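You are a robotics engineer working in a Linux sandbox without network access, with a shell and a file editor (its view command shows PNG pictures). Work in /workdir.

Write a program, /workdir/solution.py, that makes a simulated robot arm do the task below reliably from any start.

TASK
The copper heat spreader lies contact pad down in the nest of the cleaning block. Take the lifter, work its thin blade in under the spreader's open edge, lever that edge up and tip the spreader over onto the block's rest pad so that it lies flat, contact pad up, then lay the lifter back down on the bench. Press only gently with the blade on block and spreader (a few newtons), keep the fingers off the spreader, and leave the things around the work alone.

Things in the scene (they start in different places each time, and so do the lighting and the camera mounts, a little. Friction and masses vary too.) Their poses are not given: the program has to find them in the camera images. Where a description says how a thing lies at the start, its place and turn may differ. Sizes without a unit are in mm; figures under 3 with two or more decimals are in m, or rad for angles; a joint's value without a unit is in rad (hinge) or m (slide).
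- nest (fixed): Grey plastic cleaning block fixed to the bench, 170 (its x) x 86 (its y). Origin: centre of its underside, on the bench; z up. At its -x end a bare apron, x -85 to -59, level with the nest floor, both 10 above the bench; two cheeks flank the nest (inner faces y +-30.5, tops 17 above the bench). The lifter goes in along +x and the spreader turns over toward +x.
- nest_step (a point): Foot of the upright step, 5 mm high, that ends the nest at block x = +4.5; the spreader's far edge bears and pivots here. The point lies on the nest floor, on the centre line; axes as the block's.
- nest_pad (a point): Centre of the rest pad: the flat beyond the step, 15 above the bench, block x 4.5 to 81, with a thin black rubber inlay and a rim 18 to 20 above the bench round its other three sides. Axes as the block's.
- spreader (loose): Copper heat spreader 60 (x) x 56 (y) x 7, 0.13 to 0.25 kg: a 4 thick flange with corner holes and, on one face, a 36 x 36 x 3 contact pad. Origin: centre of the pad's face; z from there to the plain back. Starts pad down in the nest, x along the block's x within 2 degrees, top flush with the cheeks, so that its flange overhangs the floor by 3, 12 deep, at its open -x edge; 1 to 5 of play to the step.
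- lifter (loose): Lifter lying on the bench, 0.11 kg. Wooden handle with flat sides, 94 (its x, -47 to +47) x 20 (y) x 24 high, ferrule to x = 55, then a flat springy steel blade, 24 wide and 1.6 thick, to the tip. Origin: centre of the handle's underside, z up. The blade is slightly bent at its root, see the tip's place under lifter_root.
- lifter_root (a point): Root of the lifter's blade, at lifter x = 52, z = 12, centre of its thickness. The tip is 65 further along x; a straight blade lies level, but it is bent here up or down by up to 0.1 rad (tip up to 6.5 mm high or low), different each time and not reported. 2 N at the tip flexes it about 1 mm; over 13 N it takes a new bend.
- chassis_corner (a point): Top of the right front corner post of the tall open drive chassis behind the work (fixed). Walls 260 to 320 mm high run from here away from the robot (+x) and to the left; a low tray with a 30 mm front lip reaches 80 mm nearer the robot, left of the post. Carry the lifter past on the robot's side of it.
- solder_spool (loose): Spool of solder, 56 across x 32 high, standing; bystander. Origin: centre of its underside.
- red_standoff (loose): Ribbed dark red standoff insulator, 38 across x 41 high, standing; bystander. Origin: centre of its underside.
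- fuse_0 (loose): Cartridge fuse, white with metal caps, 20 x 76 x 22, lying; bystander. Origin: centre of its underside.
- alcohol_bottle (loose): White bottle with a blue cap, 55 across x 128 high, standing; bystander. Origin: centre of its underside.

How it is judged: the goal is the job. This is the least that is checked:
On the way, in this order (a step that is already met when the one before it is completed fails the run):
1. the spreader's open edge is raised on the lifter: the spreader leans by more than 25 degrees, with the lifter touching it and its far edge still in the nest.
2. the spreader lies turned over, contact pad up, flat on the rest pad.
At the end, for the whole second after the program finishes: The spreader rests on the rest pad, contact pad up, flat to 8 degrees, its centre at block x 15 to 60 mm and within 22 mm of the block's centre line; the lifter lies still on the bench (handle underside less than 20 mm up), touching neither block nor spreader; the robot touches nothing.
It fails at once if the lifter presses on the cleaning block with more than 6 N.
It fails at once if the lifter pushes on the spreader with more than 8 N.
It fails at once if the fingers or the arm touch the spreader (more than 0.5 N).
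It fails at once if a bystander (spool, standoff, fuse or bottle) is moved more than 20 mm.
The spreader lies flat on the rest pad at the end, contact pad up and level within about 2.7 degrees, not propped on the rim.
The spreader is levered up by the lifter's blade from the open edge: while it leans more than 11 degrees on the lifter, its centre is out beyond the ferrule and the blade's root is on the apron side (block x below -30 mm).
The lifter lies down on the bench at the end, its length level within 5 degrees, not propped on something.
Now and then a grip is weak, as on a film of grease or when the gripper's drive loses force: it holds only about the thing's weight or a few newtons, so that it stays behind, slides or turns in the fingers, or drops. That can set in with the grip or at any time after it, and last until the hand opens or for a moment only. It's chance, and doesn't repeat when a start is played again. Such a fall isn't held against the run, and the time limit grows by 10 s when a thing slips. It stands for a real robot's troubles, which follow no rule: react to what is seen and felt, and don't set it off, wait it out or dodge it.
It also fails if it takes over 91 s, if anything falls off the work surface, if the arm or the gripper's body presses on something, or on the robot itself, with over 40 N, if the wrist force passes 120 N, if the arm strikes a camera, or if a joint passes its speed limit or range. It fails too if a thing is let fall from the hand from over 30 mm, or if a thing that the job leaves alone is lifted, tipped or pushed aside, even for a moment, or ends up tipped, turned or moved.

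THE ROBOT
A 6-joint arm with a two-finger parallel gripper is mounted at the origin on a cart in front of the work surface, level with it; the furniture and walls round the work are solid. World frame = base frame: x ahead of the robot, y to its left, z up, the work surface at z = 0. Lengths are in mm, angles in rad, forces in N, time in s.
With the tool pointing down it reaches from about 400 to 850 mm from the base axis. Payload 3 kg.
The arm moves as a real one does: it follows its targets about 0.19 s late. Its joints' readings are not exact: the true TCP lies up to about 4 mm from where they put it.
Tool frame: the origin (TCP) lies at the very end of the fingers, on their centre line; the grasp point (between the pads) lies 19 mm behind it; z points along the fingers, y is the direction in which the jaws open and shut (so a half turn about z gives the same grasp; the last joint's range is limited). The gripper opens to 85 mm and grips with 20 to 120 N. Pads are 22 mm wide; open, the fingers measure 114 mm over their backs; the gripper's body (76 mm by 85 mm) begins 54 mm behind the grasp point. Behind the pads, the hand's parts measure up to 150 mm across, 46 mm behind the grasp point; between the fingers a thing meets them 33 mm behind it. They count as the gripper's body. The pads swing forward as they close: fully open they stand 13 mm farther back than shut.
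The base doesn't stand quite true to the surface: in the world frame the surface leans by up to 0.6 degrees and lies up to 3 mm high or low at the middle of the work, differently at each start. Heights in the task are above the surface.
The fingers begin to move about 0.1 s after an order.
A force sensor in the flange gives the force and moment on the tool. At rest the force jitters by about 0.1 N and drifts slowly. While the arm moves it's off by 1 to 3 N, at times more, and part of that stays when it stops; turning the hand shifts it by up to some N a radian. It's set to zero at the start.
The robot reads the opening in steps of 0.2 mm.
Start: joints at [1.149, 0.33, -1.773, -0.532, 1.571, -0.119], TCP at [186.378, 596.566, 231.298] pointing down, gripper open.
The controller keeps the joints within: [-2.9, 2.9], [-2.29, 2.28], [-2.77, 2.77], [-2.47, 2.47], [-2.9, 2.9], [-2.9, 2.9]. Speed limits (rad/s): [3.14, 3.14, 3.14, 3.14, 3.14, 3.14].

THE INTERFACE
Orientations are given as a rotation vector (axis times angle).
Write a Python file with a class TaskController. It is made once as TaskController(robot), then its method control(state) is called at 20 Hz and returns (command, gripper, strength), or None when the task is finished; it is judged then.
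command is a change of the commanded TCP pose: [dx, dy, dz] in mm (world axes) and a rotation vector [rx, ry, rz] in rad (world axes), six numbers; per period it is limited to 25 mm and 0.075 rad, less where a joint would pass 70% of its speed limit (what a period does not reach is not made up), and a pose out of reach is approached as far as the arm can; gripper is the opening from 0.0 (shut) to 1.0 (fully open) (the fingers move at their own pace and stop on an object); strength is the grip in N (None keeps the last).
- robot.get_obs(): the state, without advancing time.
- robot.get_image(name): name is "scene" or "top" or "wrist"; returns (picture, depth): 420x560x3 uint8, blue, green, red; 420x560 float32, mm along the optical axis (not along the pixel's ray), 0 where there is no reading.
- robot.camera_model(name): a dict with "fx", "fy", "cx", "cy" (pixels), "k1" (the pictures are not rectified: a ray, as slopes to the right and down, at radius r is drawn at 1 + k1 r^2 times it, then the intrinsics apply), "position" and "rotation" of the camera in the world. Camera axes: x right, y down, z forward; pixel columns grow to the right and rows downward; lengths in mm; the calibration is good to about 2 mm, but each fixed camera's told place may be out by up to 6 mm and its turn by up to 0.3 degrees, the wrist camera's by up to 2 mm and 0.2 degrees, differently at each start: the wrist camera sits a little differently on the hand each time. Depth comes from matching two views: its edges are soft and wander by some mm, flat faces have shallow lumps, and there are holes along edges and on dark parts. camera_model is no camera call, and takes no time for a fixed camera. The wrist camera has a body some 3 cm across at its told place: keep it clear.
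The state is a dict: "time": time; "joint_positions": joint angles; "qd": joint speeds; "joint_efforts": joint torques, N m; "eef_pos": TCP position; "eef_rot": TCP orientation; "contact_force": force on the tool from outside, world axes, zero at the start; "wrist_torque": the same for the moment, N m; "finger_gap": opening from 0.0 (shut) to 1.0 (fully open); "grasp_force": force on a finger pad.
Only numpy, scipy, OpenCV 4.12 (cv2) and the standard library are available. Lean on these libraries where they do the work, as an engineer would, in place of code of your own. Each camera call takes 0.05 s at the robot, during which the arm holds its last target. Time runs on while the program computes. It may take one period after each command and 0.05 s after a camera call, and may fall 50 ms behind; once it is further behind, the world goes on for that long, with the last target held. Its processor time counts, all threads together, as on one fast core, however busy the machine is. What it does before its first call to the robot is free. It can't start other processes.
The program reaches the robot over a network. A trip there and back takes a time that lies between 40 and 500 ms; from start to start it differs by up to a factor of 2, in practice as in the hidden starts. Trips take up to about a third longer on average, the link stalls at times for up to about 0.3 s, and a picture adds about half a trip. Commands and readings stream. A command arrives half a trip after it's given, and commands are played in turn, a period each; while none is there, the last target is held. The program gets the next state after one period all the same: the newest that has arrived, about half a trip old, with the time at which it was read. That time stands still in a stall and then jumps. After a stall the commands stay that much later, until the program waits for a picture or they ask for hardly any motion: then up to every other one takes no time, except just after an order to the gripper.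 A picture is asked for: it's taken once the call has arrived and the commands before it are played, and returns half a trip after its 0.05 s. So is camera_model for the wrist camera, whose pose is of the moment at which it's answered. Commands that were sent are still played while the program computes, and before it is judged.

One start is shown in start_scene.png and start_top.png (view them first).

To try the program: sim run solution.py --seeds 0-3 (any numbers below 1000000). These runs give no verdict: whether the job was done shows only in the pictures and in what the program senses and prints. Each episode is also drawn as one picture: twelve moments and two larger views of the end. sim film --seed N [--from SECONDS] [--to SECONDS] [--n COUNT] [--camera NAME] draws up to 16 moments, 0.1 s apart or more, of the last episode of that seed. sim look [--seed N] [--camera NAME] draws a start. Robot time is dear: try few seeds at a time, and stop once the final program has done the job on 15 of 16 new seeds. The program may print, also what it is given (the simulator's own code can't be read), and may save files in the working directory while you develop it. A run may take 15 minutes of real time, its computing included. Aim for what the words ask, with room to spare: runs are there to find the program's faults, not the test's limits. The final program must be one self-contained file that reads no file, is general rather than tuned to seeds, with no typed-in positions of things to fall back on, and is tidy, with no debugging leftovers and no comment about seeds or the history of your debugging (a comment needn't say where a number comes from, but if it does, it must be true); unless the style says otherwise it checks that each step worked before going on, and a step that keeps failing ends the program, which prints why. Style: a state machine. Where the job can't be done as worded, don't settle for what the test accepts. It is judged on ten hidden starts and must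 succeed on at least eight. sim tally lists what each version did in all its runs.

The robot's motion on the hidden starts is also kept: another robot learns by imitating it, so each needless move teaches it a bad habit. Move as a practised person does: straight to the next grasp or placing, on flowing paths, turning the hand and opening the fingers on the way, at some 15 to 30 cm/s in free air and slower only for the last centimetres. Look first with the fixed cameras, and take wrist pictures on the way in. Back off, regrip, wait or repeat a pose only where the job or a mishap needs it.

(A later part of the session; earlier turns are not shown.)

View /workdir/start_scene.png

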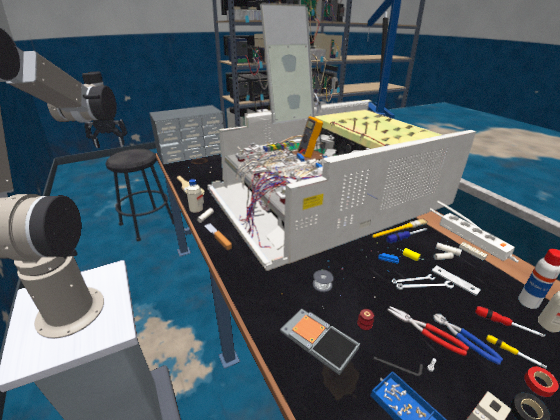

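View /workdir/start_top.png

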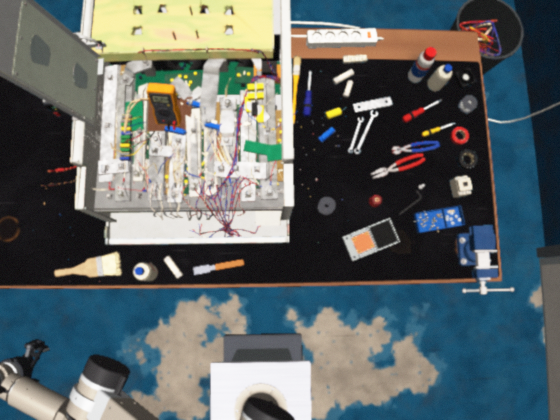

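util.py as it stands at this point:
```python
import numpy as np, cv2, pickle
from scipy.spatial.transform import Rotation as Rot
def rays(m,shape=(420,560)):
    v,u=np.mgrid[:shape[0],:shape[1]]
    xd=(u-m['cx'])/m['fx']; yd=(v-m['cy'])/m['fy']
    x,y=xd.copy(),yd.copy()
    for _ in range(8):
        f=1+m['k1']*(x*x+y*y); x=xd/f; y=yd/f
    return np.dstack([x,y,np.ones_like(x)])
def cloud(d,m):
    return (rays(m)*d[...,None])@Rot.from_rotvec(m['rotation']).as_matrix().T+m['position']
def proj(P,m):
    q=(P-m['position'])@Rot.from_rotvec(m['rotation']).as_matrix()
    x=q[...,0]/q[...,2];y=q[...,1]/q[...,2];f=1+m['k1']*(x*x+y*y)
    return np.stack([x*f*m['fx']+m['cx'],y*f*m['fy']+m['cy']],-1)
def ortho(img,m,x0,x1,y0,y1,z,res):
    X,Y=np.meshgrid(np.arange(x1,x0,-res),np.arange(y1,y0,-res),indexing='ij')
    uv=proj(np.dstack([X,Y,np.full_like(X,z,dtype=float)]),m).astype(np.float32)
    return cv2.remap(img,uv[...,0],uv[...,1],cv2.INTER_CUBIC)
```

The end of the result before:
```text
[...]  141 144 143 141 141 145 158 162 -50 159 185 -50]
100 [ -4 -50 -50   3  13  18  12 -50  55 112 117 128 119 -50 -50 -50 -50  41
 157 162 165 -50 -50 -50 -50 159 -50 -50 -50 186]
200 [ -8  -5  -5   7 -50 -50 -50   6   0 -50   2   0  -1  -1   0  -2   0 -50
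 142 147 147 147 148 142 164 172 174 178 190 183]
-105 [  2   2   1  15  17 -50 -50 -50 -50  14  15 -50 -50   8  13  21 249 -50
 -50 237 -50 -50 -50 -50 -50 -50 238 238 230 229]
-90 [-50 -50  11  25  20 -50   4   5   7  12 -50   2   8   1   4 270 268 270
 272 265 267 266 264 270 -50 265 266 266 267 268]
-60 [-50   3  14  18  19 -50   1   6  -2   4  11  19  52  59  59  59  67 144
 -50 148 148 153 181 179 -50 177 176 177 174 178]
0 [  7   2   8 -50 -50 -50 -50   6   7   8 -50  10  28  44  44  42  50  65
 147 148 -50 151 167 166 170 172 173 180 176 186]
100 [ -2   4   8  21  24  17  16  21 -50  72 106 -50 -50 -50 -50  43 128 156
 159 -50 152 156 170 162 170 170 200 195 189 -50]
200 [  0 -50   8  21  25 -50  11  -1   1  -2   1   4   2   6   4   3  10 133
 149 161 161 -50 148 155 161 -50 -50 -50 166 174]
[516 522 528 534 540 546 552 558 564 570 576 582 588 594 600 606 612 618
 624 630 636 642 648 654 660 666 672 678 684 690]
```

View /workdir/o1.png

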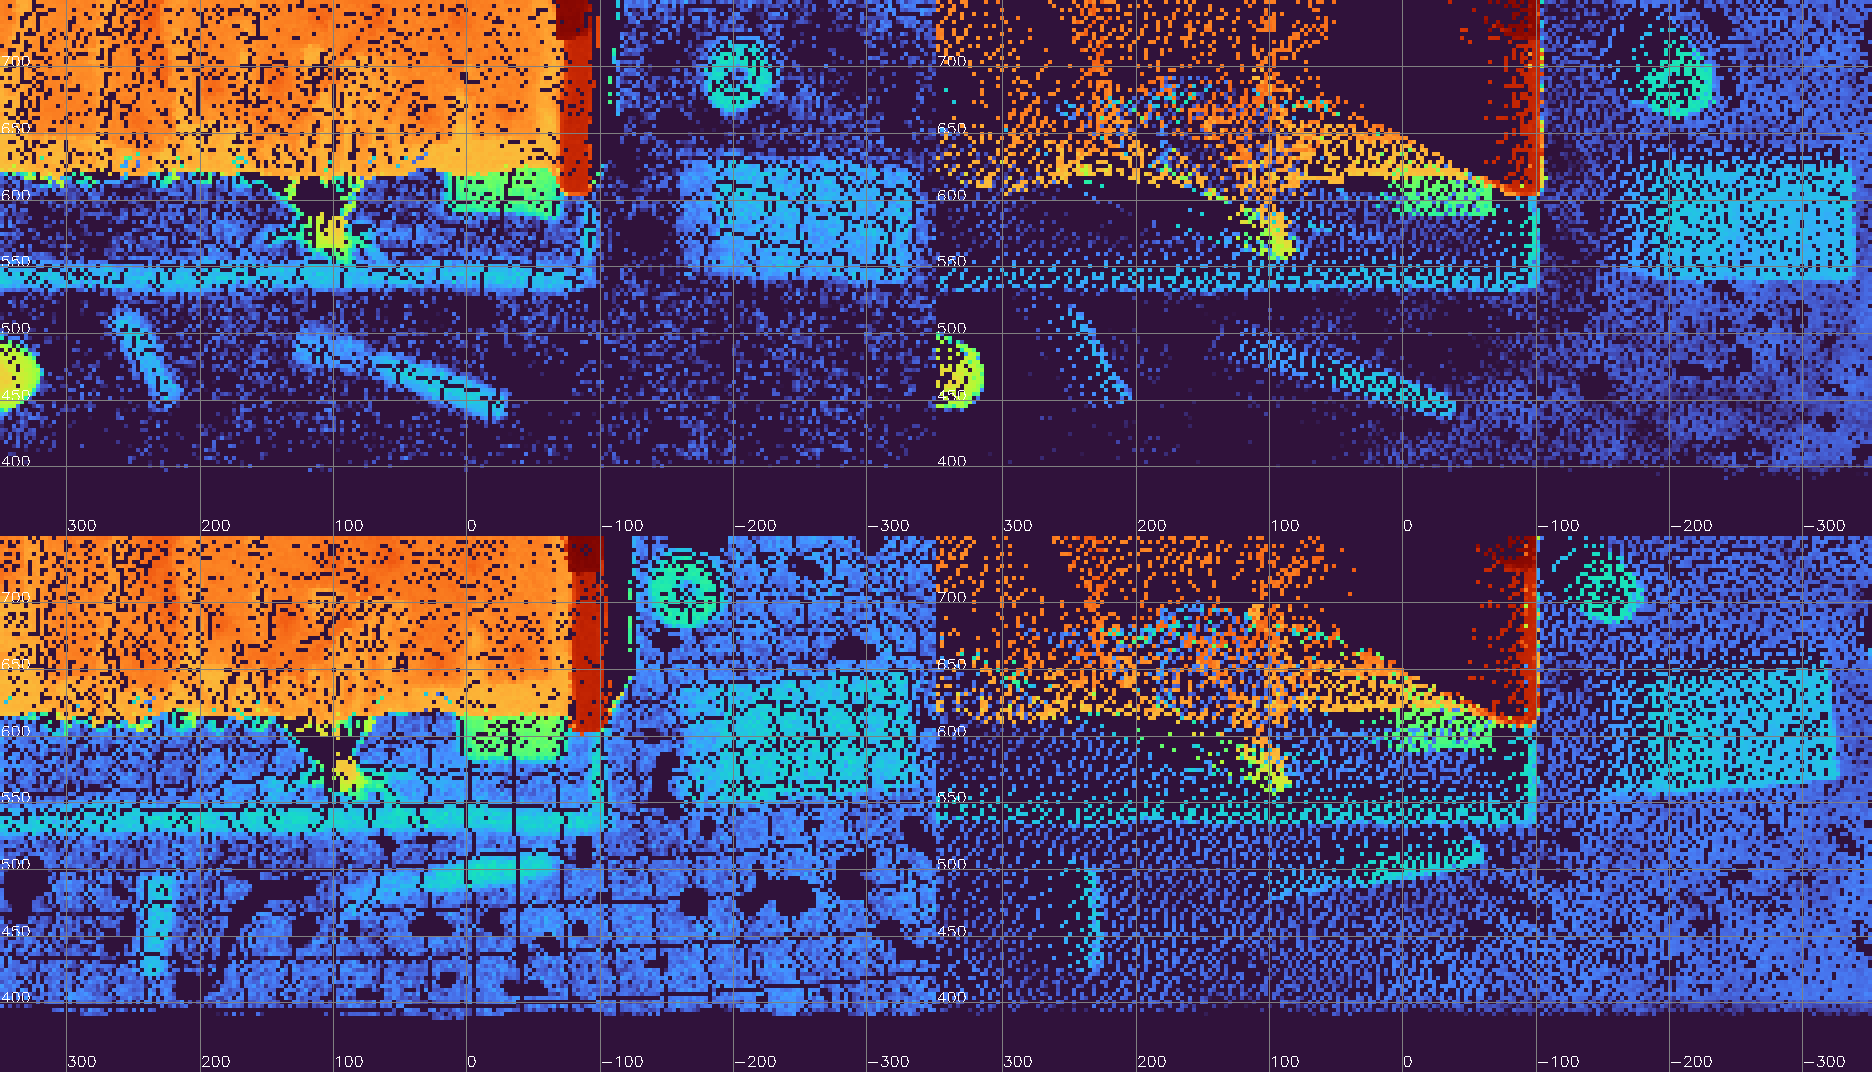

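```bash
cd /workdir; cat > ex1.py <<'E'
import numpy as np, cv2, pickle, os, sys
sys.path.insert(0,'/workdir')
from scipy.spatial.transform import Rotation as Rot
def proj(P,m):
    q=(P-m['position'])@Rot.from_rotvec(m['rotation']).as_matrix()
    x=q[...,0]/q[...,2];y=q[...,1]/q[...,2];f=1+m['k1']*(x*x+y*y)
    return np.stack([x*f*m['fx']+m['cx'],y*f*m['fy']+m['cy']],-1)
def rot(p): return Rot.from_euler('ZY',[p[3],p[4]])*Rot.from_rotvec([np.pi,0,0])
def blobs(img,m,z):
    X,Y=np.meshgrid(np.arange(410,660.),np.arange(-450,230.),indexing='ij')
    uv=proj(np.dstack([X,Y,X*0+z]),m).astype(np.float32)
    o=cv2.remap(img,uv[...,0],uv[...,1],cv2.INTER_LINEAR);h=cv2.cvtColor(o,cv2.COLOR_BGR2HSV)
    k=cv2.inRange(h,(5,90,110),(22,255,255));k=cv2.morphologyEx(k,cv2.MORPH_OPEN,np.ones((7,7)))
    r=[]
    for c in cv2.findContours(k,0,1)[0]:
        (a,b),(w,hh),an=cv2.minAreaRect(c[:,0,::-1].copy())
        if w<hh: w,hh,an=hh,w,an+90
        r.append((a+410,b-450,w,hh,np.radians(an)))
    return r
class TaskController:
    def __init__(s, robot):
        s.r=robot; s.log=[]; s.pics=[]; s.g=1.; s.gen=s.main(); s.p=np.array([186.378, 596.566, 231.298,1.268,0]); s.tag=''
    def pic(s,n='wrist'):
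        im=s.r.get_image(n); st=s.r.get_obs(); m=s.r.camera_model(n); s.pics.append((n,im,m,st,s.p.copy(),s.tag)); return im,m
    def mv(s,q,T,w=6):
        a=s.p.copy();q=np.array(q,float);n=int(T*20)
        for i in range(1,n+1):
            u=i/n; yield a+(q-a)*(u*u*(3-2*u))
        for i in range(w): yield q
    def lin(s,d,v):
        a=s.p.copy();d=np.r_[d,0,0];n=int(np.linalg.norm(d)/v*20)
        for i in range(1,n+1): yield a+d*i/n
    def main(s):
        im,m=s.pic('top'); s.pic('scene')
        L=[b for b in blobs(im[0],m,24) if 80<b[2]<105 and b[3]<30][0]; S=[b for b in blobs(im[0],m,17) if 50<b[3]<66][0]
        h=(L[4]+np.pi/2)%np.pi-np.pi/2; d=np.array([np.cos(h),np.sin(h)]); print(L,S,h)
        c=np.array(L[:2]); B=-np.radians(15)
        s.g=.5
        yield from s.mv([420,380,220,.5,0],1.5,0)
        g=c+25*d
        yield from s.mv([*(g-20*d),90,h,B],2.2); s.pic()
        yield from s.mv([*(g-10*d),45,h,B],.8); s.pic()
        yield from s.mv([*g,7,h,B],1.); s.pic()
        s.tag='close'; s.g=0
        yield from s.mv(s.p,1.); s.pic(); s.tag='out'
        yield from s.mv(s.p+[0,0,2,0,0],.4)
        yield from s.mv(s.p+[*(-65*d),0,0,0],2); s.pic(); s.tag='lift'
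        yield from s.mv(s.p+[20,0,70,0,0],1); s.pic()
        hb=np.radians(-67); e=np.array([np.cos(hb),np.sin(hb)]); sp=np.array(S[:2]); s.tag='carry'
        yield from s.mv([*(sp-e*(38+88)),110,hb,np.radians(0)],2.2); s.pic()
        yield from s.mv([*(sp-e*(42+84)),68,hb,np.radians(10)],1); s.pic(); s.pic('scene'); s.tag='touch'
        yield from s.mv(s.p,1)
        f0=s.st['contact_force'][2]
        for q in s.lin([0,0,-40],3):
            yield q
            if s.st['contact_force'][2]-f0>1.2: break
        s.tag='hold'
        yield from s.mv(s.p,1);s.pic(); s.tag='up'
        yield from s.lin([0,0,5],3)
        yield from s.mv(s.p,.5);s.pic()
    def control(s, st):
        s.st=st; s.log.append((st,s.p.copy(),s.tag))
        try: q=next(s.gen)
        except StopIteration:
            pickle.dump((s.log,s.pics),open('/workdir/data/e1.pkl','wb')); return None
        c=np.r_[q[:3]-s.p[:3],(rot(q)*rot(s.p).inv()).as_rotvec()]; s.p=q.copy()
        return c,s.g,80
E
sim run ex1.py --seeds 2
```

```text
seed 2: ran (43.86 s, 0.06 s of it while the program computed)
  peaks (forces smoothed over 0.04 s; joint_speed as a share of its limit): {'wrist_N': 6.93, 'joint_speed': 0.34}
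  printed:
    (484.42308044433594, 186.11541748046875, 90.99789428710938, 22.749473571777344, np.float64(1.3734008294274058)) (528.1438369750977, -355.48988342285156, 62.289581298828125, 59.25568389892578, np.float64(1.475844647079484)) 1.373400829427406
seed 2 drawn, picture: /workdir/pics/film_9_2.png
1 run
```

View /workdir/pics/film_9_2.png

```bash
cd /workdir; python3 -c "
from util import *
log,pics=pickle.load(open('data/e1.pkl','rb'))
w=[p for p in pics if p[0]=='wrist']
t=[]
for n,im,m,st,p,tag in w:
    P=cloud(im[1],m); h=cv2.applyColorMap(np.clip((P[...,2]-(-10 if tag in('','close','out') else 0))*(6 if tag!='lift' else 2),0,255).astype(np.uint8),cv2.COLORMAP_TURBO);h[im[1]==0]=0
    t.append(np.vstack([im[0],h])); print(tag,st['time'],st['eef_pos']-p[:3],im[1][im[1]>0].min(),st['finger_gap'],st['grasp_force'])
cv2.imwrite('o1.png',np.hstack(t[:4]));cv2.imwrite('o2.png',np.hstack(t[5:9]))
"
```

View /workdir/o1.png

View /workdir/o2.png

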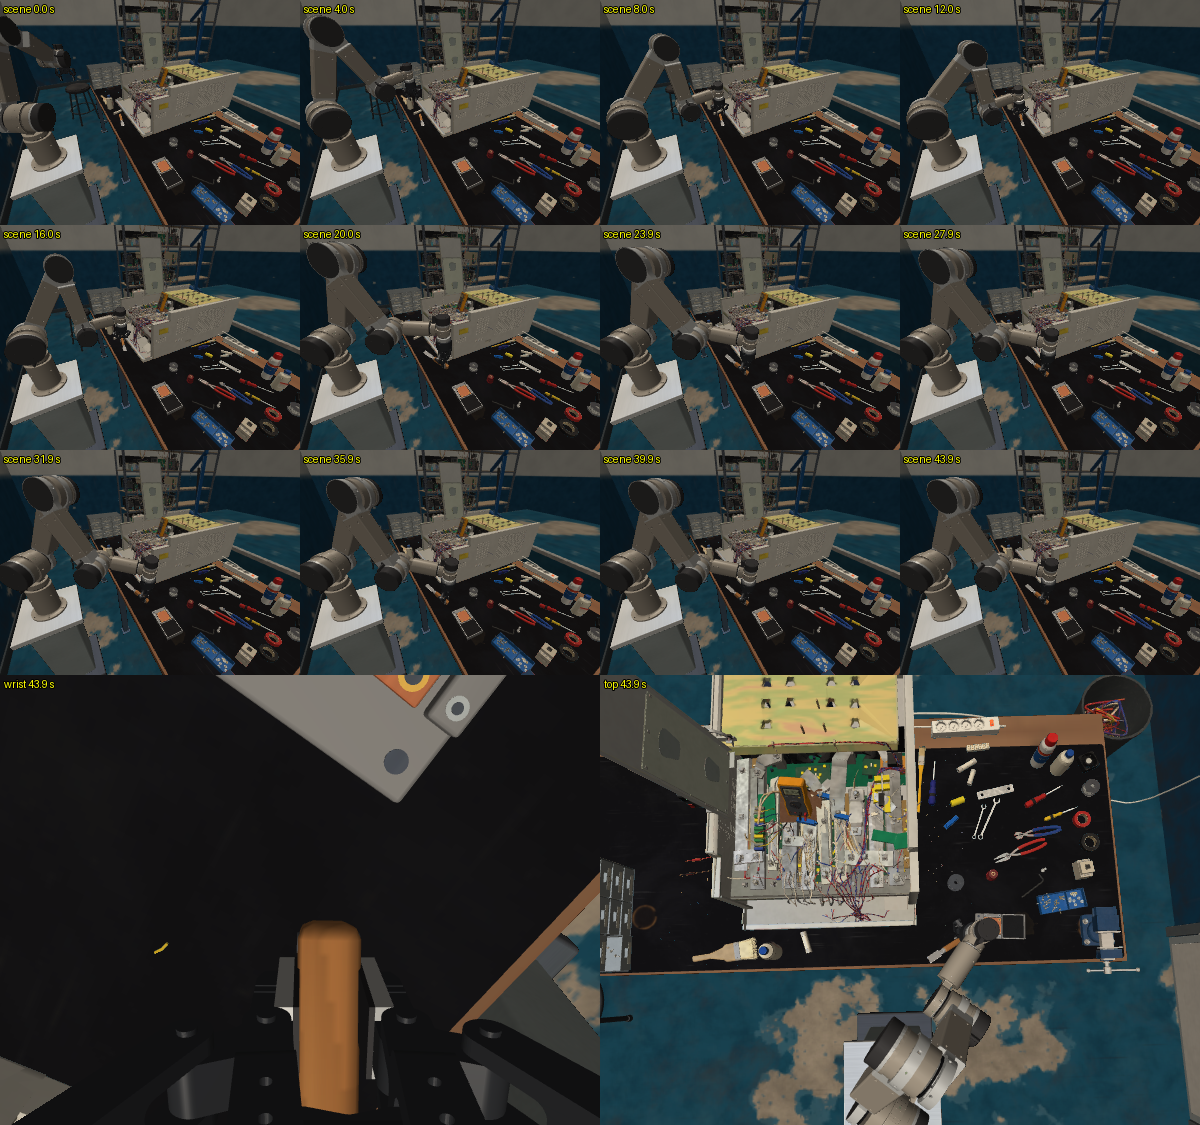

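```text
 5.2 [-0.80246674 -0.14807103 -0.45472804] 71.320244 0.5011709601873536 0.0
 7.025 [-0.0058819   0.28288202  0.17404281] 71.11634 0.5011709601873536 0.0
 9.0083 [ 0.04265317 -0.10987159  0.02647298] 70.827255 0.5011709601873536 0.0
close 11.0083 [ 0.37152788 -0.04541005  0.31879401] 71.38613 0.21550351288056205 78.25629472732544
out 14.725 [-0.00274514  0.02470351 -0.00579569] 71.35384 0.21550351288056205 78.08522343635559
lift 16.7417 [-0.3716988  -0.12767639 -0.26917802] 71.6431 0.21550351288056205 78.10363411903381
carry 19.975 [0.42612069 0.33284154 1.88575567] 71.39356 0.21550351288056205 78.00611615180969
carry 21.9833 [0.01963202 0.00671729 0.04520197] 71.32548 0.21550351288056205 78.05704593658447
hold 39.0 [-0.00055374  0.00474585  0.00661054] 71.11411 0.21550351288056205 78.06273579597473
up 42.1583 [-0.21430808  0.16230885 -0.15538438] 71.56161 0.21550351288056205 78.06178450584412
```

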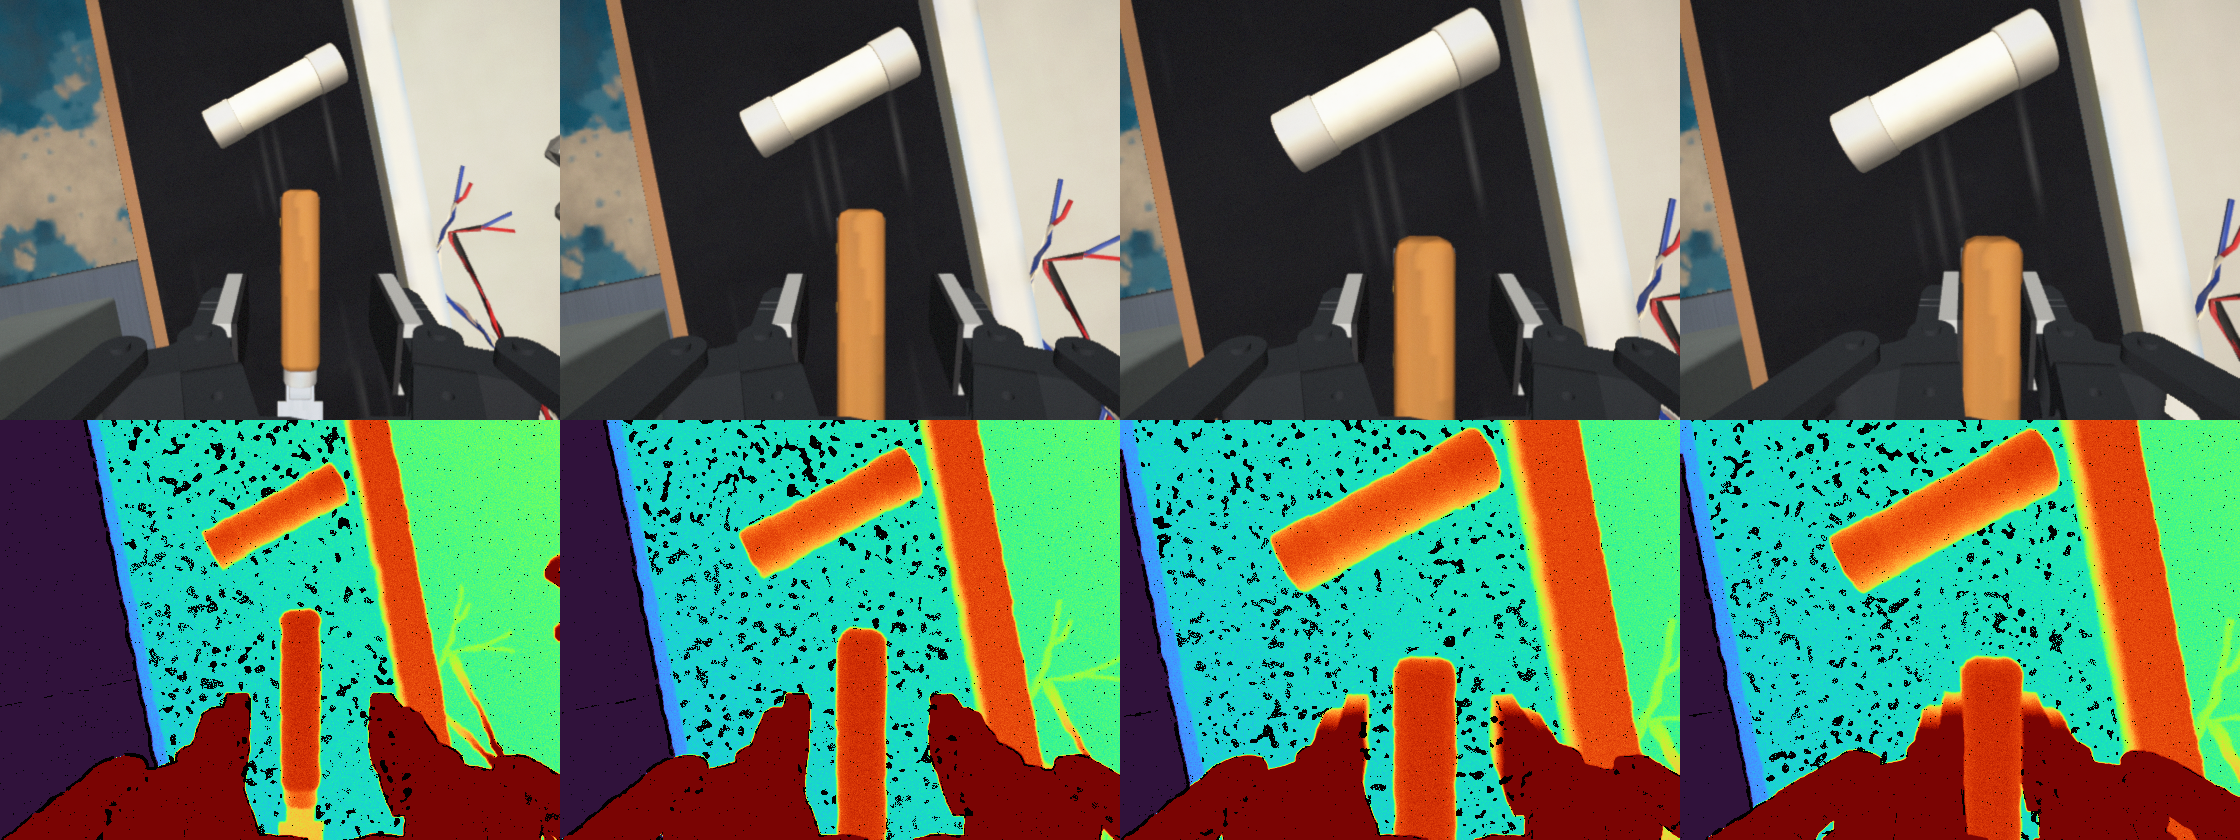

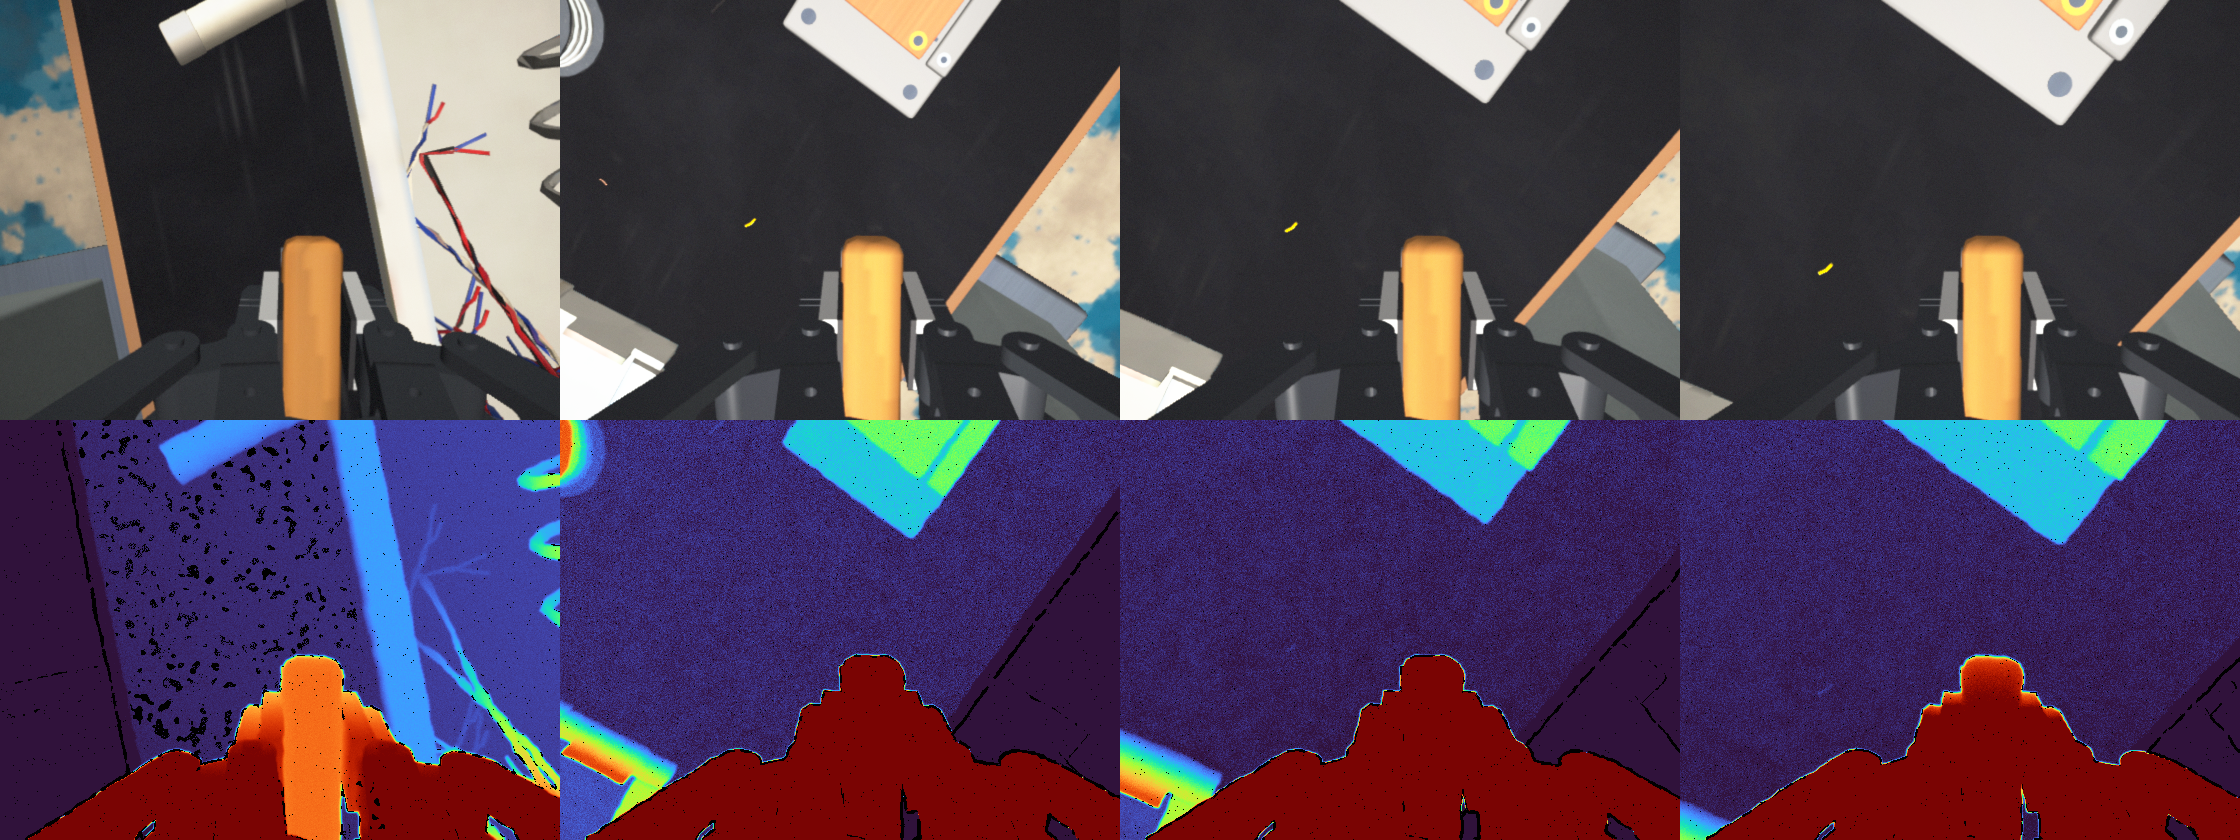

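```bash
cd /workdir; python3 -c "import matplotlib" ; cat > an.py <<'E'
from util import *
from scipy.optimize import least_squares
for i in range(8): print(i,pickle.load(open(f'data/c{i}.pkl','rb'))['top_m']['position'])
log,pics=pickle.load(open('data/e1.pkl','rb'))
np.set_printoptions(precision=2,suppress=True,linewidth=200)
for st,p,tag in log[::8]: print('%.2f'%st['time'],tag,st['eef_pos'],st['eef_pos']-p[:3],st['contact_force'],np.round(st['wrist_torque']*1000),'%.1f %.1f'%(st['finger_gap']*85,st['grasp_force']))
Q=np.array([l[0]['joint_positions'] for l in log]);X=np.array([l[0]['eef_pos'] for l in log]);R=Rot.from_rotvec([l[0]['eef_rot'] for l in log])
A=[]
for q,r in zip(Q,R):
    a2=q[1];a3=q[1]-q[2];a4=a3+q[3];Z=Rot.from_rotvec([0,0,q[0]])
    A.append(np.array([[0,0,1],Z.apply([np.sin(a2),0,np.cos(a2)]),Z.apply([np.sin(a3),0,np.cos(a3)]),Z.apply([np.sin(a4),0,np.cos(a4)]),Z.apply([0,1,0]),r.apply([0,0,1])]).T)
A=np.vstack(A);x=np.linalg.lstsq(A,X.ravel(),rcond=None)[0];print(x,np.abs(A@x-X.ravel()).max());print(Q.min(0),Q.max(0))
for i in range(0,len(Q),60): print(Q[i],log[i][1])
E
python3 an.py
```

```text
0 [ 408.30399381  -56.18231063 1489.75196958]
1 [ 425.13261503  -35.8042062  1469.13853   ]
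2 [ 436.76461546  -37.5169428  1463.22828994]
3 [ 411.44871972  -50.53993467 1481.37973338]
4 [ 435.11482829  -36.54431727 1462.4264157 ]
5 [ 400.20503359  -52.35262369 1488.96622828]
6 [ 396.61004422  -41.00596775 1490.53522852]
7 [ 399.75580573  -39.77110613 1494.00543066]
0.00  [186.29 596.34 230.73] [-0.09 -0.22 -0.57] [0. 0. 0.] [-0.  2.  2.] 85.0 0.0
1.13  [186.29 596.34 230.73] [-41.07  37.76   1.42] [ 0.08 -0.1  -0.14] [-18.  -1.  -0.] 82.6 0.0
1.56  [222.72 563.46 229.86] [-92.14  85.99   4.77] [-0.64  1.3  -0.94] [ 11.  21. -11.] 42.6 0.0
1.96  [303.58 489.44 226.11] [-92.12  86.91   4.93] [-1.87 -0.49  0.52] [  7.  19. -12.] 42.6 0.0
2.36  [385.87 412.85 222.27] [-34.52  33.98   3.06] [-0.7  -0.51 -0.5 ] [-17. -12. -20.] 42.6 0.0
2.76  [419.59 380.62 222.57] [-9.01 25.47 19.66] [-0.45  0.36 -0.26] [-10. -23. -10.] 42.6 0.0
3.15  [427.43 359.63 206.67] [-16.45  48.63  34.14] [ 0.08 -0.83  1.1 ] [-19.  17. -23.] 42.6 0.0
3.56  [442.66 316.81 177.28] [-18.86  56.79  39.82] [0.33 0.66 0.04] [-54.  58.  -2.] 42.6 0.0
3.96  [459.71 267.23 143.19] [-17.1   51.36  36.1 ] [ 0.02 -0.13  0.15] [-84.  49. -19.] 42.6 0.0
4.35  [474.9  222.43 112.56] [-10.11  30.28  21.78] [-0.49  0.04 -0.38] [-155.   52.  -16.] 42.6 0.0
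4.74  [483.93 194.72  93.44] [-1.47  3.71  3.44] [ 0.81 -0.22  0.3 ] [-200.   35.   15.] 42.6 0.0
5.84  [484.51 190.9   89.29] [-1.87 -5.02 21.79] [0.08 0.   0.84] [-173.   30.   -2.] 42.6 0.0
6.28  [487.28 192.33  71.85] [-0.08 -8.5  26.85] [ 0.34 -1.93 -0.1 ] [-176.   54.   -6.] 42.6 0.0
7.38  [487.32 201.19  45.11] [-0.1   0.09  1.17] [ 0.21 -0.44  0.3 ] [-174.   32.    0.] 42.6 0.0
7.77  [487.34 200.89  43.94] [-1.01 -4.84 17.94] [-0.36 -0.36  0.17] [-197.   34.   -7.] 42.6 0.0
8.16  [488.24 204.83  29.53] [-1.03 -5.53 21.46] [-0.06 -0.81  0.67] [-191.   27.   -1.] 42.6 0.0
8.57  [489.17 209.82  10.05] [-0.16 -0.81  3.05] [ 0.04 -0.97 -0.84] [-197.   41.  -16.] 42.6 0.0
9.62 close [489.36 210.53   6.99] [ 0.03 -0.1  -0.01] [ 0.38 -0.84  0.01] [-171.   35.  -18.] 42.6 0.0
10.07 close [489.7  210.58   7.31] [ 0.37 -0.05  0.31] [ 0.34 -0.75  0.19] [-159.    5.  -14.] 18.3 78.3
10.48 close [489.7  210.58   7.32] [ 0.37 -0.05  0.32] [ 0.41 -0.67  0.12] [-162.   -7.  -10.] 18.3 78.3
11.59 out [489.7  210.58   7.32] [ 0.37 -0.05 -1.37] [ 0.47 -0.65  0.22] [-161.    0.  -15.] 18.3 78.3
11.97 out [489.69 210.58   7.31] [ 0.36 -0.05 -1.69] [ 0.43 -0.66  0.28] [-174.  -12.   -4.] 18.3 78.3
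12.39 out [489.57 210.56   7.85] [ 1.57  6.55 -1.15] [ 0.41 -0.66 -1.14] [-178.   43.  -13.] 18.3 78.1
12.78 out [487.48 208.66   8.51] [ 2.64 20.47 -0.49] [ 0.61  0.84 -1.13] [-171.   13.   -1.] 18.3 78.1
13.19 out [485.03 190.93   8.59] [ 3.97 21.6  -0.41] [ 0.11 -0.56 -1.66] [-198.   43.    3.] 18.3 78.1
13.57 out [481.78 172.87   8.93] [ 3.88 19.35 -0.07] [-0.    0.01 -1.83] [-211.   45.    6.] 18.3 78.1
13.98 out [478.41 155.96   8.99] [ 1.83  9.06 -0.01] [ 0.31  0.63 -1.71] [-181.   35.  -10.] 18.3 78.1
15.08 lift [476.57 146.9    8.99] [-0.57  0.01 -1.97] [ 0.29  0.45 -1.3 ] [-205.   46.   16.] 18.3 78.1
15.46 lift [478.28 146.96  12.11] [ -8.3    0.06 -31.89] [-0.58 -0.07 -1.03] [-210.   35.   -1.] 18.3 78.1
15.88 lift [481.67 147.07  37.8 ] [-14.35   0.18 -39.24] [-0.28  0.16 -1.39] [-208.   65.    3.] 18.3 78.1
16.27 lift [491.52 147.01  71.27] [-5.06  0.12 -7.73] [ 0.14 -0.96 -1.76] [-178.   52.    1.] 18.3 78.1
17.46 carry [496.59 146.78  78.99] [ 1.55 33.56 -2.72] [-0.24 -0.58 -1.93] [-177.   24.  -14.] 18.3 78.1
17.87 carry [497.83 121.82  82.54] [ 6.56 91.05 -5.78] [-0.41  0.65 -1.02] [-155.   44.  -16.] 18.3 78.1
18.26 carry [494.79  47.93  87.61] [  8.25 120.51  -9.  ] [ 0.66  0.22 -0.3 ] [-85. 101. -11.] 18.3 78.1
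18.66 carry [488.12 -52.25  95.18] [  5.98 116.71  -9.16] [-1.3  -1.45 -0.5 ] [-28.  68.   3.] 18.3 78.1
18.97 carry [ 484.75 -129.9   101.14] [  5.43 100.61  -8.13] [-1.99  0.52 -2.42] [-19.  21. -34.] 18.3 78.0
19.47 carry [ 480.48 -209.46  107.53] [ 1.57 30.05 -2.47] [-2.41  0.57 -1.  ] [-22. -28. -36.] 18.3 78.0
20.55 carry [ 479.14 -239.47  110.32] [0.23 0.04 9.39] [-2.68 -0.09 -1.36] [-65. -51. -26.] 18.3 78.0
20.94 carry [ 478.66 -239.88  102.7 ] [-0.25 -0.37 25.63] [-3.32 -0.39 -0.63] [-63. -19. -21.] 18.3 78.0
21.33 carry [ 478.87 -239.63   80.57] [-0.04 -0.12 12.57] [-3.31  0.36 -0.01] [-148.  -72.  -25.] 18.3 78.1
22.88 touch [ 478.92 -239.51   68.  ] [ 0. -0.  0.] [-2.83 -0.63 -0.75] [-208.  -61.    2.] 18.3 78.1
23.27 touch [ 478.92 -239.5    68.01] [0.   0.   0.01] [-2.87 -0.91 -0.64] [-176.  -64.   -1.] 18.3 78.1
23.68 touch [ 478.92 -239.51   68.01] [ 0.01 -0.    0.01] [-2.64 -0.75 -0.49] [-184.  -87.  -30.] 18.3 78.1
24.07 touch [ 478.91 -239.5    68.  ] [-0.   0.   0.3] [-2.72 -0.85 -0.48] [-193.  -74.  -14.] 18.3 78.1
24.48 touch [ 478.91 -239.5    68.  ] [0.  0.  1.5] [-2.75 -0.82 -0.48] [-183.  -67.  -19.] 18.3 78.1
24.88 touch [ 478.31 -239.05   66.08] [-0.61  0.46  0.79] [-2.56 -0.99  0.05] [-198.  -58.  -17.] 18.3 78.1
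25.27 touch [ 479.18 -239.71   65.74] [ 0.27 -0.21  1.65] [-2.85 -0.44 -1.32] [-193.  -84.   -4.] 18.3 78.1
25.68 touch [ 479.59 -240.01   65.  ] [ 0.68 -0.5   2.11] [-2.98 -0.53 -0.91] [-194.  -91.  -30.] 18.3 78.1
26.08 touch [ 479.84 -240.21   63.99] [ 0.93 -0.71  2.31] [-2.73 -0.63 -0.6 ] [-191.  -68.  -10.] 18.3 78.1
26.48 touch [ 479.02 -239.58   62.13] [ 0.11 -0.07  1.65] [-2.79 -0.81 -1.38] [-178.  -94.  -15.] 18.3 78.1
26.85 touch [ 478.93 -239.52   60.93] [ 0.02 -0.01  1.65] [-3.19 -1.44 -0.66] [-165.  -66.    2.] 18.3 78.1
27.28 touch [ 478.91 -239.5    59.6 ] [0.   0.01 1.53] [-3.22 -0.86 -1.04] [-175.  -74.  -14.] 18.3 78.1
27.68 touch [ 478.91 -239.51   58.43] [-0.01 -0.    1.56] [-2.94 -1.07 -0.48] [-187.  -79.  -19.] 18.3 78.1
28.08 touch [ 478.91 -239.51   57.21] [-0.   -0.    1.54] [-2.83 -0.25 -0.63] [-197.  -73.  -10.] 18.3 78.1
28.47 touch [ 478.91 -239.51   56.06] [-0.   -0.    1.59] [-2.65 -0.63 -0.83] [-177.  -73.   -7.] 18.3 78.1
28.87 touch [ 478.91 -239.5    54.85] [-0.    0.01  1.59] [-1.86 -0.56 -0.27] [-184.  -77.    1.] 18.3 78.1
29.27 touch [ 478.91 -239.5    53.62] [0.   0.   1.56] [-2.61 -0.86 -0.77] [-174.  -81.   -3.] 18.3 78.1
29.67 touch [ 478.91 -239.5    52.44] [-0.    0.01  1.58] [-3.05 -0.72 -0.4 ] [-192.  -81.  -16.] 18.3 78.1
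30.06 touch [ 478.91 -239.5    51.27] [0.   0.01 1.61] [-3.33 -0.79 -0.53] [-185.  -69.   -3.] 18.3 78.1
30.48 touch [ 478.91 -239.5    49.99] [-0.    0.01  1.53] [-3.3  -0.7  -0.23] [-173.  -62.   -6.] 18.3 78.1
30.63 touch [ 478.91 -239.5    49.54] [0.   0.   2.29] [-3.59 -0.59 -0.62] [-200.  -89.  -14.] 18.3 78.1
31.28 touch [ 478.91 -239.51   48.  ] [-0.    0.    1.96] [-2.88 -0.6  -0.85] [-188.  -81.  -23.] 18.3 78.1
31.66 touch [ 478.91 -239.5    46.9 ] [-0.    0.01  2.06] [-2.66 -0.26 -0.37] [-177.  -73.  -22.] 18.3 78.1
32.08 touch [ 478.91 -239.5    45.63] [-0.    0.    1.99] [-3.03 -0.04 -1.29] [-190.  -98.  -13.] 18.3 78.1
32.48 touch [ 478.91 -239.5    44.44] [-0.    0.01  2.01] [-3.31 -0.1  -0.71] [-164.  -77.  -14.] 18.3 78.1
32.88 touch [ 478.91 -239.5    43.22] [-0.    0.01  1.98] [-3.49 -0.15 -0.91] [-207.  -60.  -17.] 18.3 78.1
33.28 touch [ 478.91 -239.5    42.02] [-0.    0.    1.99] [-3.51 -0.26 -0.77] [-205.  -93.  -18.] 18.3 78.1
33.68 touch [ 478.91 -239.5    40.81] [-0.01  0.    1.98] [-3.55 -0.58 -0.58] [-195.  -73.  -24.] 18.3 78.1
34.07 touch [ 478.9  -239.5    39.65] [-0.01  0.    2.03] [-2.81 -0.53 -0.32] [-192.  -71.   -1.] 18.3 78.1
34.47 touch [ 478.9  -239.5    38.45] [-0.01  0.01  2.03] [-2.46 -0.5  -1.05] [-169.  -76.    3.] 18.3 78.1
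34.88 touch [ 478.91 -239.5    37.23] [-0.    0.    2.01] [-3.09 -0.7  -0.77] [-168.  -93.    1.] 18.3 78.1
35.26 touch [ 478.91 -239.5    36.08] [-0.    0.01  2.06] [-2.55 -0.56 -1.  ] [-190.  -90.   -7.] 18.3 78.1
35.68 touch [ 478.91 -239.5    34.8 ] [-0.01  0.    1.98] [-2.18 -0.41 -0.9 ] [-183.  -71.   -5.] 18.3 78.1
36.08 touch [ 478.91 -239.5    33.6 ] [-0.    0.01  1.99] [-2.61 -0.15 -1.18] [-185.  -69.  -30.] 18.3 78.1
36.48 touch [ 478.9  -239.5    32.39] [-0.01  0.    1.98] [-3.47 -0.45 -0.57] [-194.  -90.  -21.] 18.3 78.1
36.88 touch [ 478.9  -239.49   31.21] [-0.01  0.01  2.  ] [-2.71 -0.47 -1.02] [-208.  -79.  -16.] 18.3 78.1
37.27 touch [ 478.9  -239.5    30.01] [-0.01  0.01  2.01] [-2.51  0.27 -0.8 ] [-200.  -63.  -24.] 18.3 78.1
37.59 hold [ 478.9  -239.5    29.06] [-0.01  0.01  1.06] [-2.66 -0.22 -0.21] [-215.  -77.  -19.] 18.3 78.1
38.06 hold [ 478.9  -239.5    28.03] [-0.01  0.    0.03] [-2.61  0.03 -0.16] [-202.  -97.  -34.] 18.3 78.1
38.48 hold [ 478.91 -239.5    28.01] [-0.    0.    0.01] [-2.56 -0.17 -0.39] [-192.  -66.  -26.] 18.3 78.1
39.56 up [ 478.91 -239.5    28.  ] [ 0.   0.  -0.9] [-2.64 -0.27 -0.3 ] [-189.  -64.   -8.] 18.3 78.1
39.96 up [ 478.91 -239.5    28.01] [-0.    0.01 -2.12] [-2.73 -0.36 -0.07] [-190.  -72.  -12.] 18.3 78.1
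40.36 up [ 478.75 -239.38   28.87] [-0.16  0.12 -2.47] [-2.63 -0.04 -1.01] [-198.  -99.  -23.] 18.3 78.1
40.74 up [ 478.82 -239.43   30.97] [-0.09  0.07 -1.57] [-3.25 -0.04 -1.43] [-183. -109.  -26.] 18.3 78.1
41.13 up [ 478.74 -239.38   32.18] [-0.17  0.13 -0.82] [-3.03  0.07 -1.55] [-189.  -94.  -17.] 18.3 78.1
41.56 up [ 478.7  -239.34   32.83] [-0.22  0.17 -0.17] [-2.83 -0.24 -1.93] [-206. -100.  -13.] 18.3 78.1
[275.52 361.9  314.84 232.02  74.19 226.9 ] 1.0800249583553523e-12
[-0.64  0.2  -2.48 -1.71  1.57 -1.33] [ 1.15  0.83 -1.77 -0.53  1.83  0.43]
[ 1.15  0.33 -1.77 -0.53  1.57 -0.12] [186.38 596.57 231.3    1.27   0.  ]
[ 0.42  0.28 -2.27 -1.09  1.62 -0.48] [469.75 236.24 121.11   1.16  -0.2 ]
[ 0.15  0.74 -2.34 -1.61  1.82 -1.21] [489.27 210.36   8.06   1.37  -0.26]
[ 0.16  0.83 -2.32 -1.67  1.82 -1.2 ] [486.57 196.86   9.     1.37  -0.26]
[ 0.03  0.54 -2.39 -1.42  1.83 -1.33] [496.58 146.89  79.     1.37  -0.26]
[-0.61  0.41 -2.23 -1.08  1.58  0.43] [ 478.91 -239.51   89.     -1.17    0.09]
[-0.64  0.49 -2.13 -0.92  1.67  0.39] [ 478.91 -239.51   65.29   -1.17    0.17]
[-0.64  0.52 -2.14 -0.95  1.67  0.39] [ 478.91 -239.51   56.27   -1.17    0.17]
[-0.64  0.54 -2.14 -0.98  1.67  0.39] [ 478.91 -239.51   47.25   -1.17    0.17]
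[-0.64  0.57 -2.14 -1.01  1.67  0.39] [ 478.91 -239.51   38.23   -1.17    0.17]
[-0.64  0.6  -2.14 -1.04  1.67  0.39] [ 478.91 -239.51   29.2    -1.17    0.17]
[-0.64  0.6  -2.14 -1.04  1.67  0.39] [ 478.91 -239.51   31.94   -1.17    0.17]
Traceback (most recent call last):
  File "<string>", line 1, in <module>
    import matplotlib
ModuleNotFoundError: No module named 'matplotlib'
```

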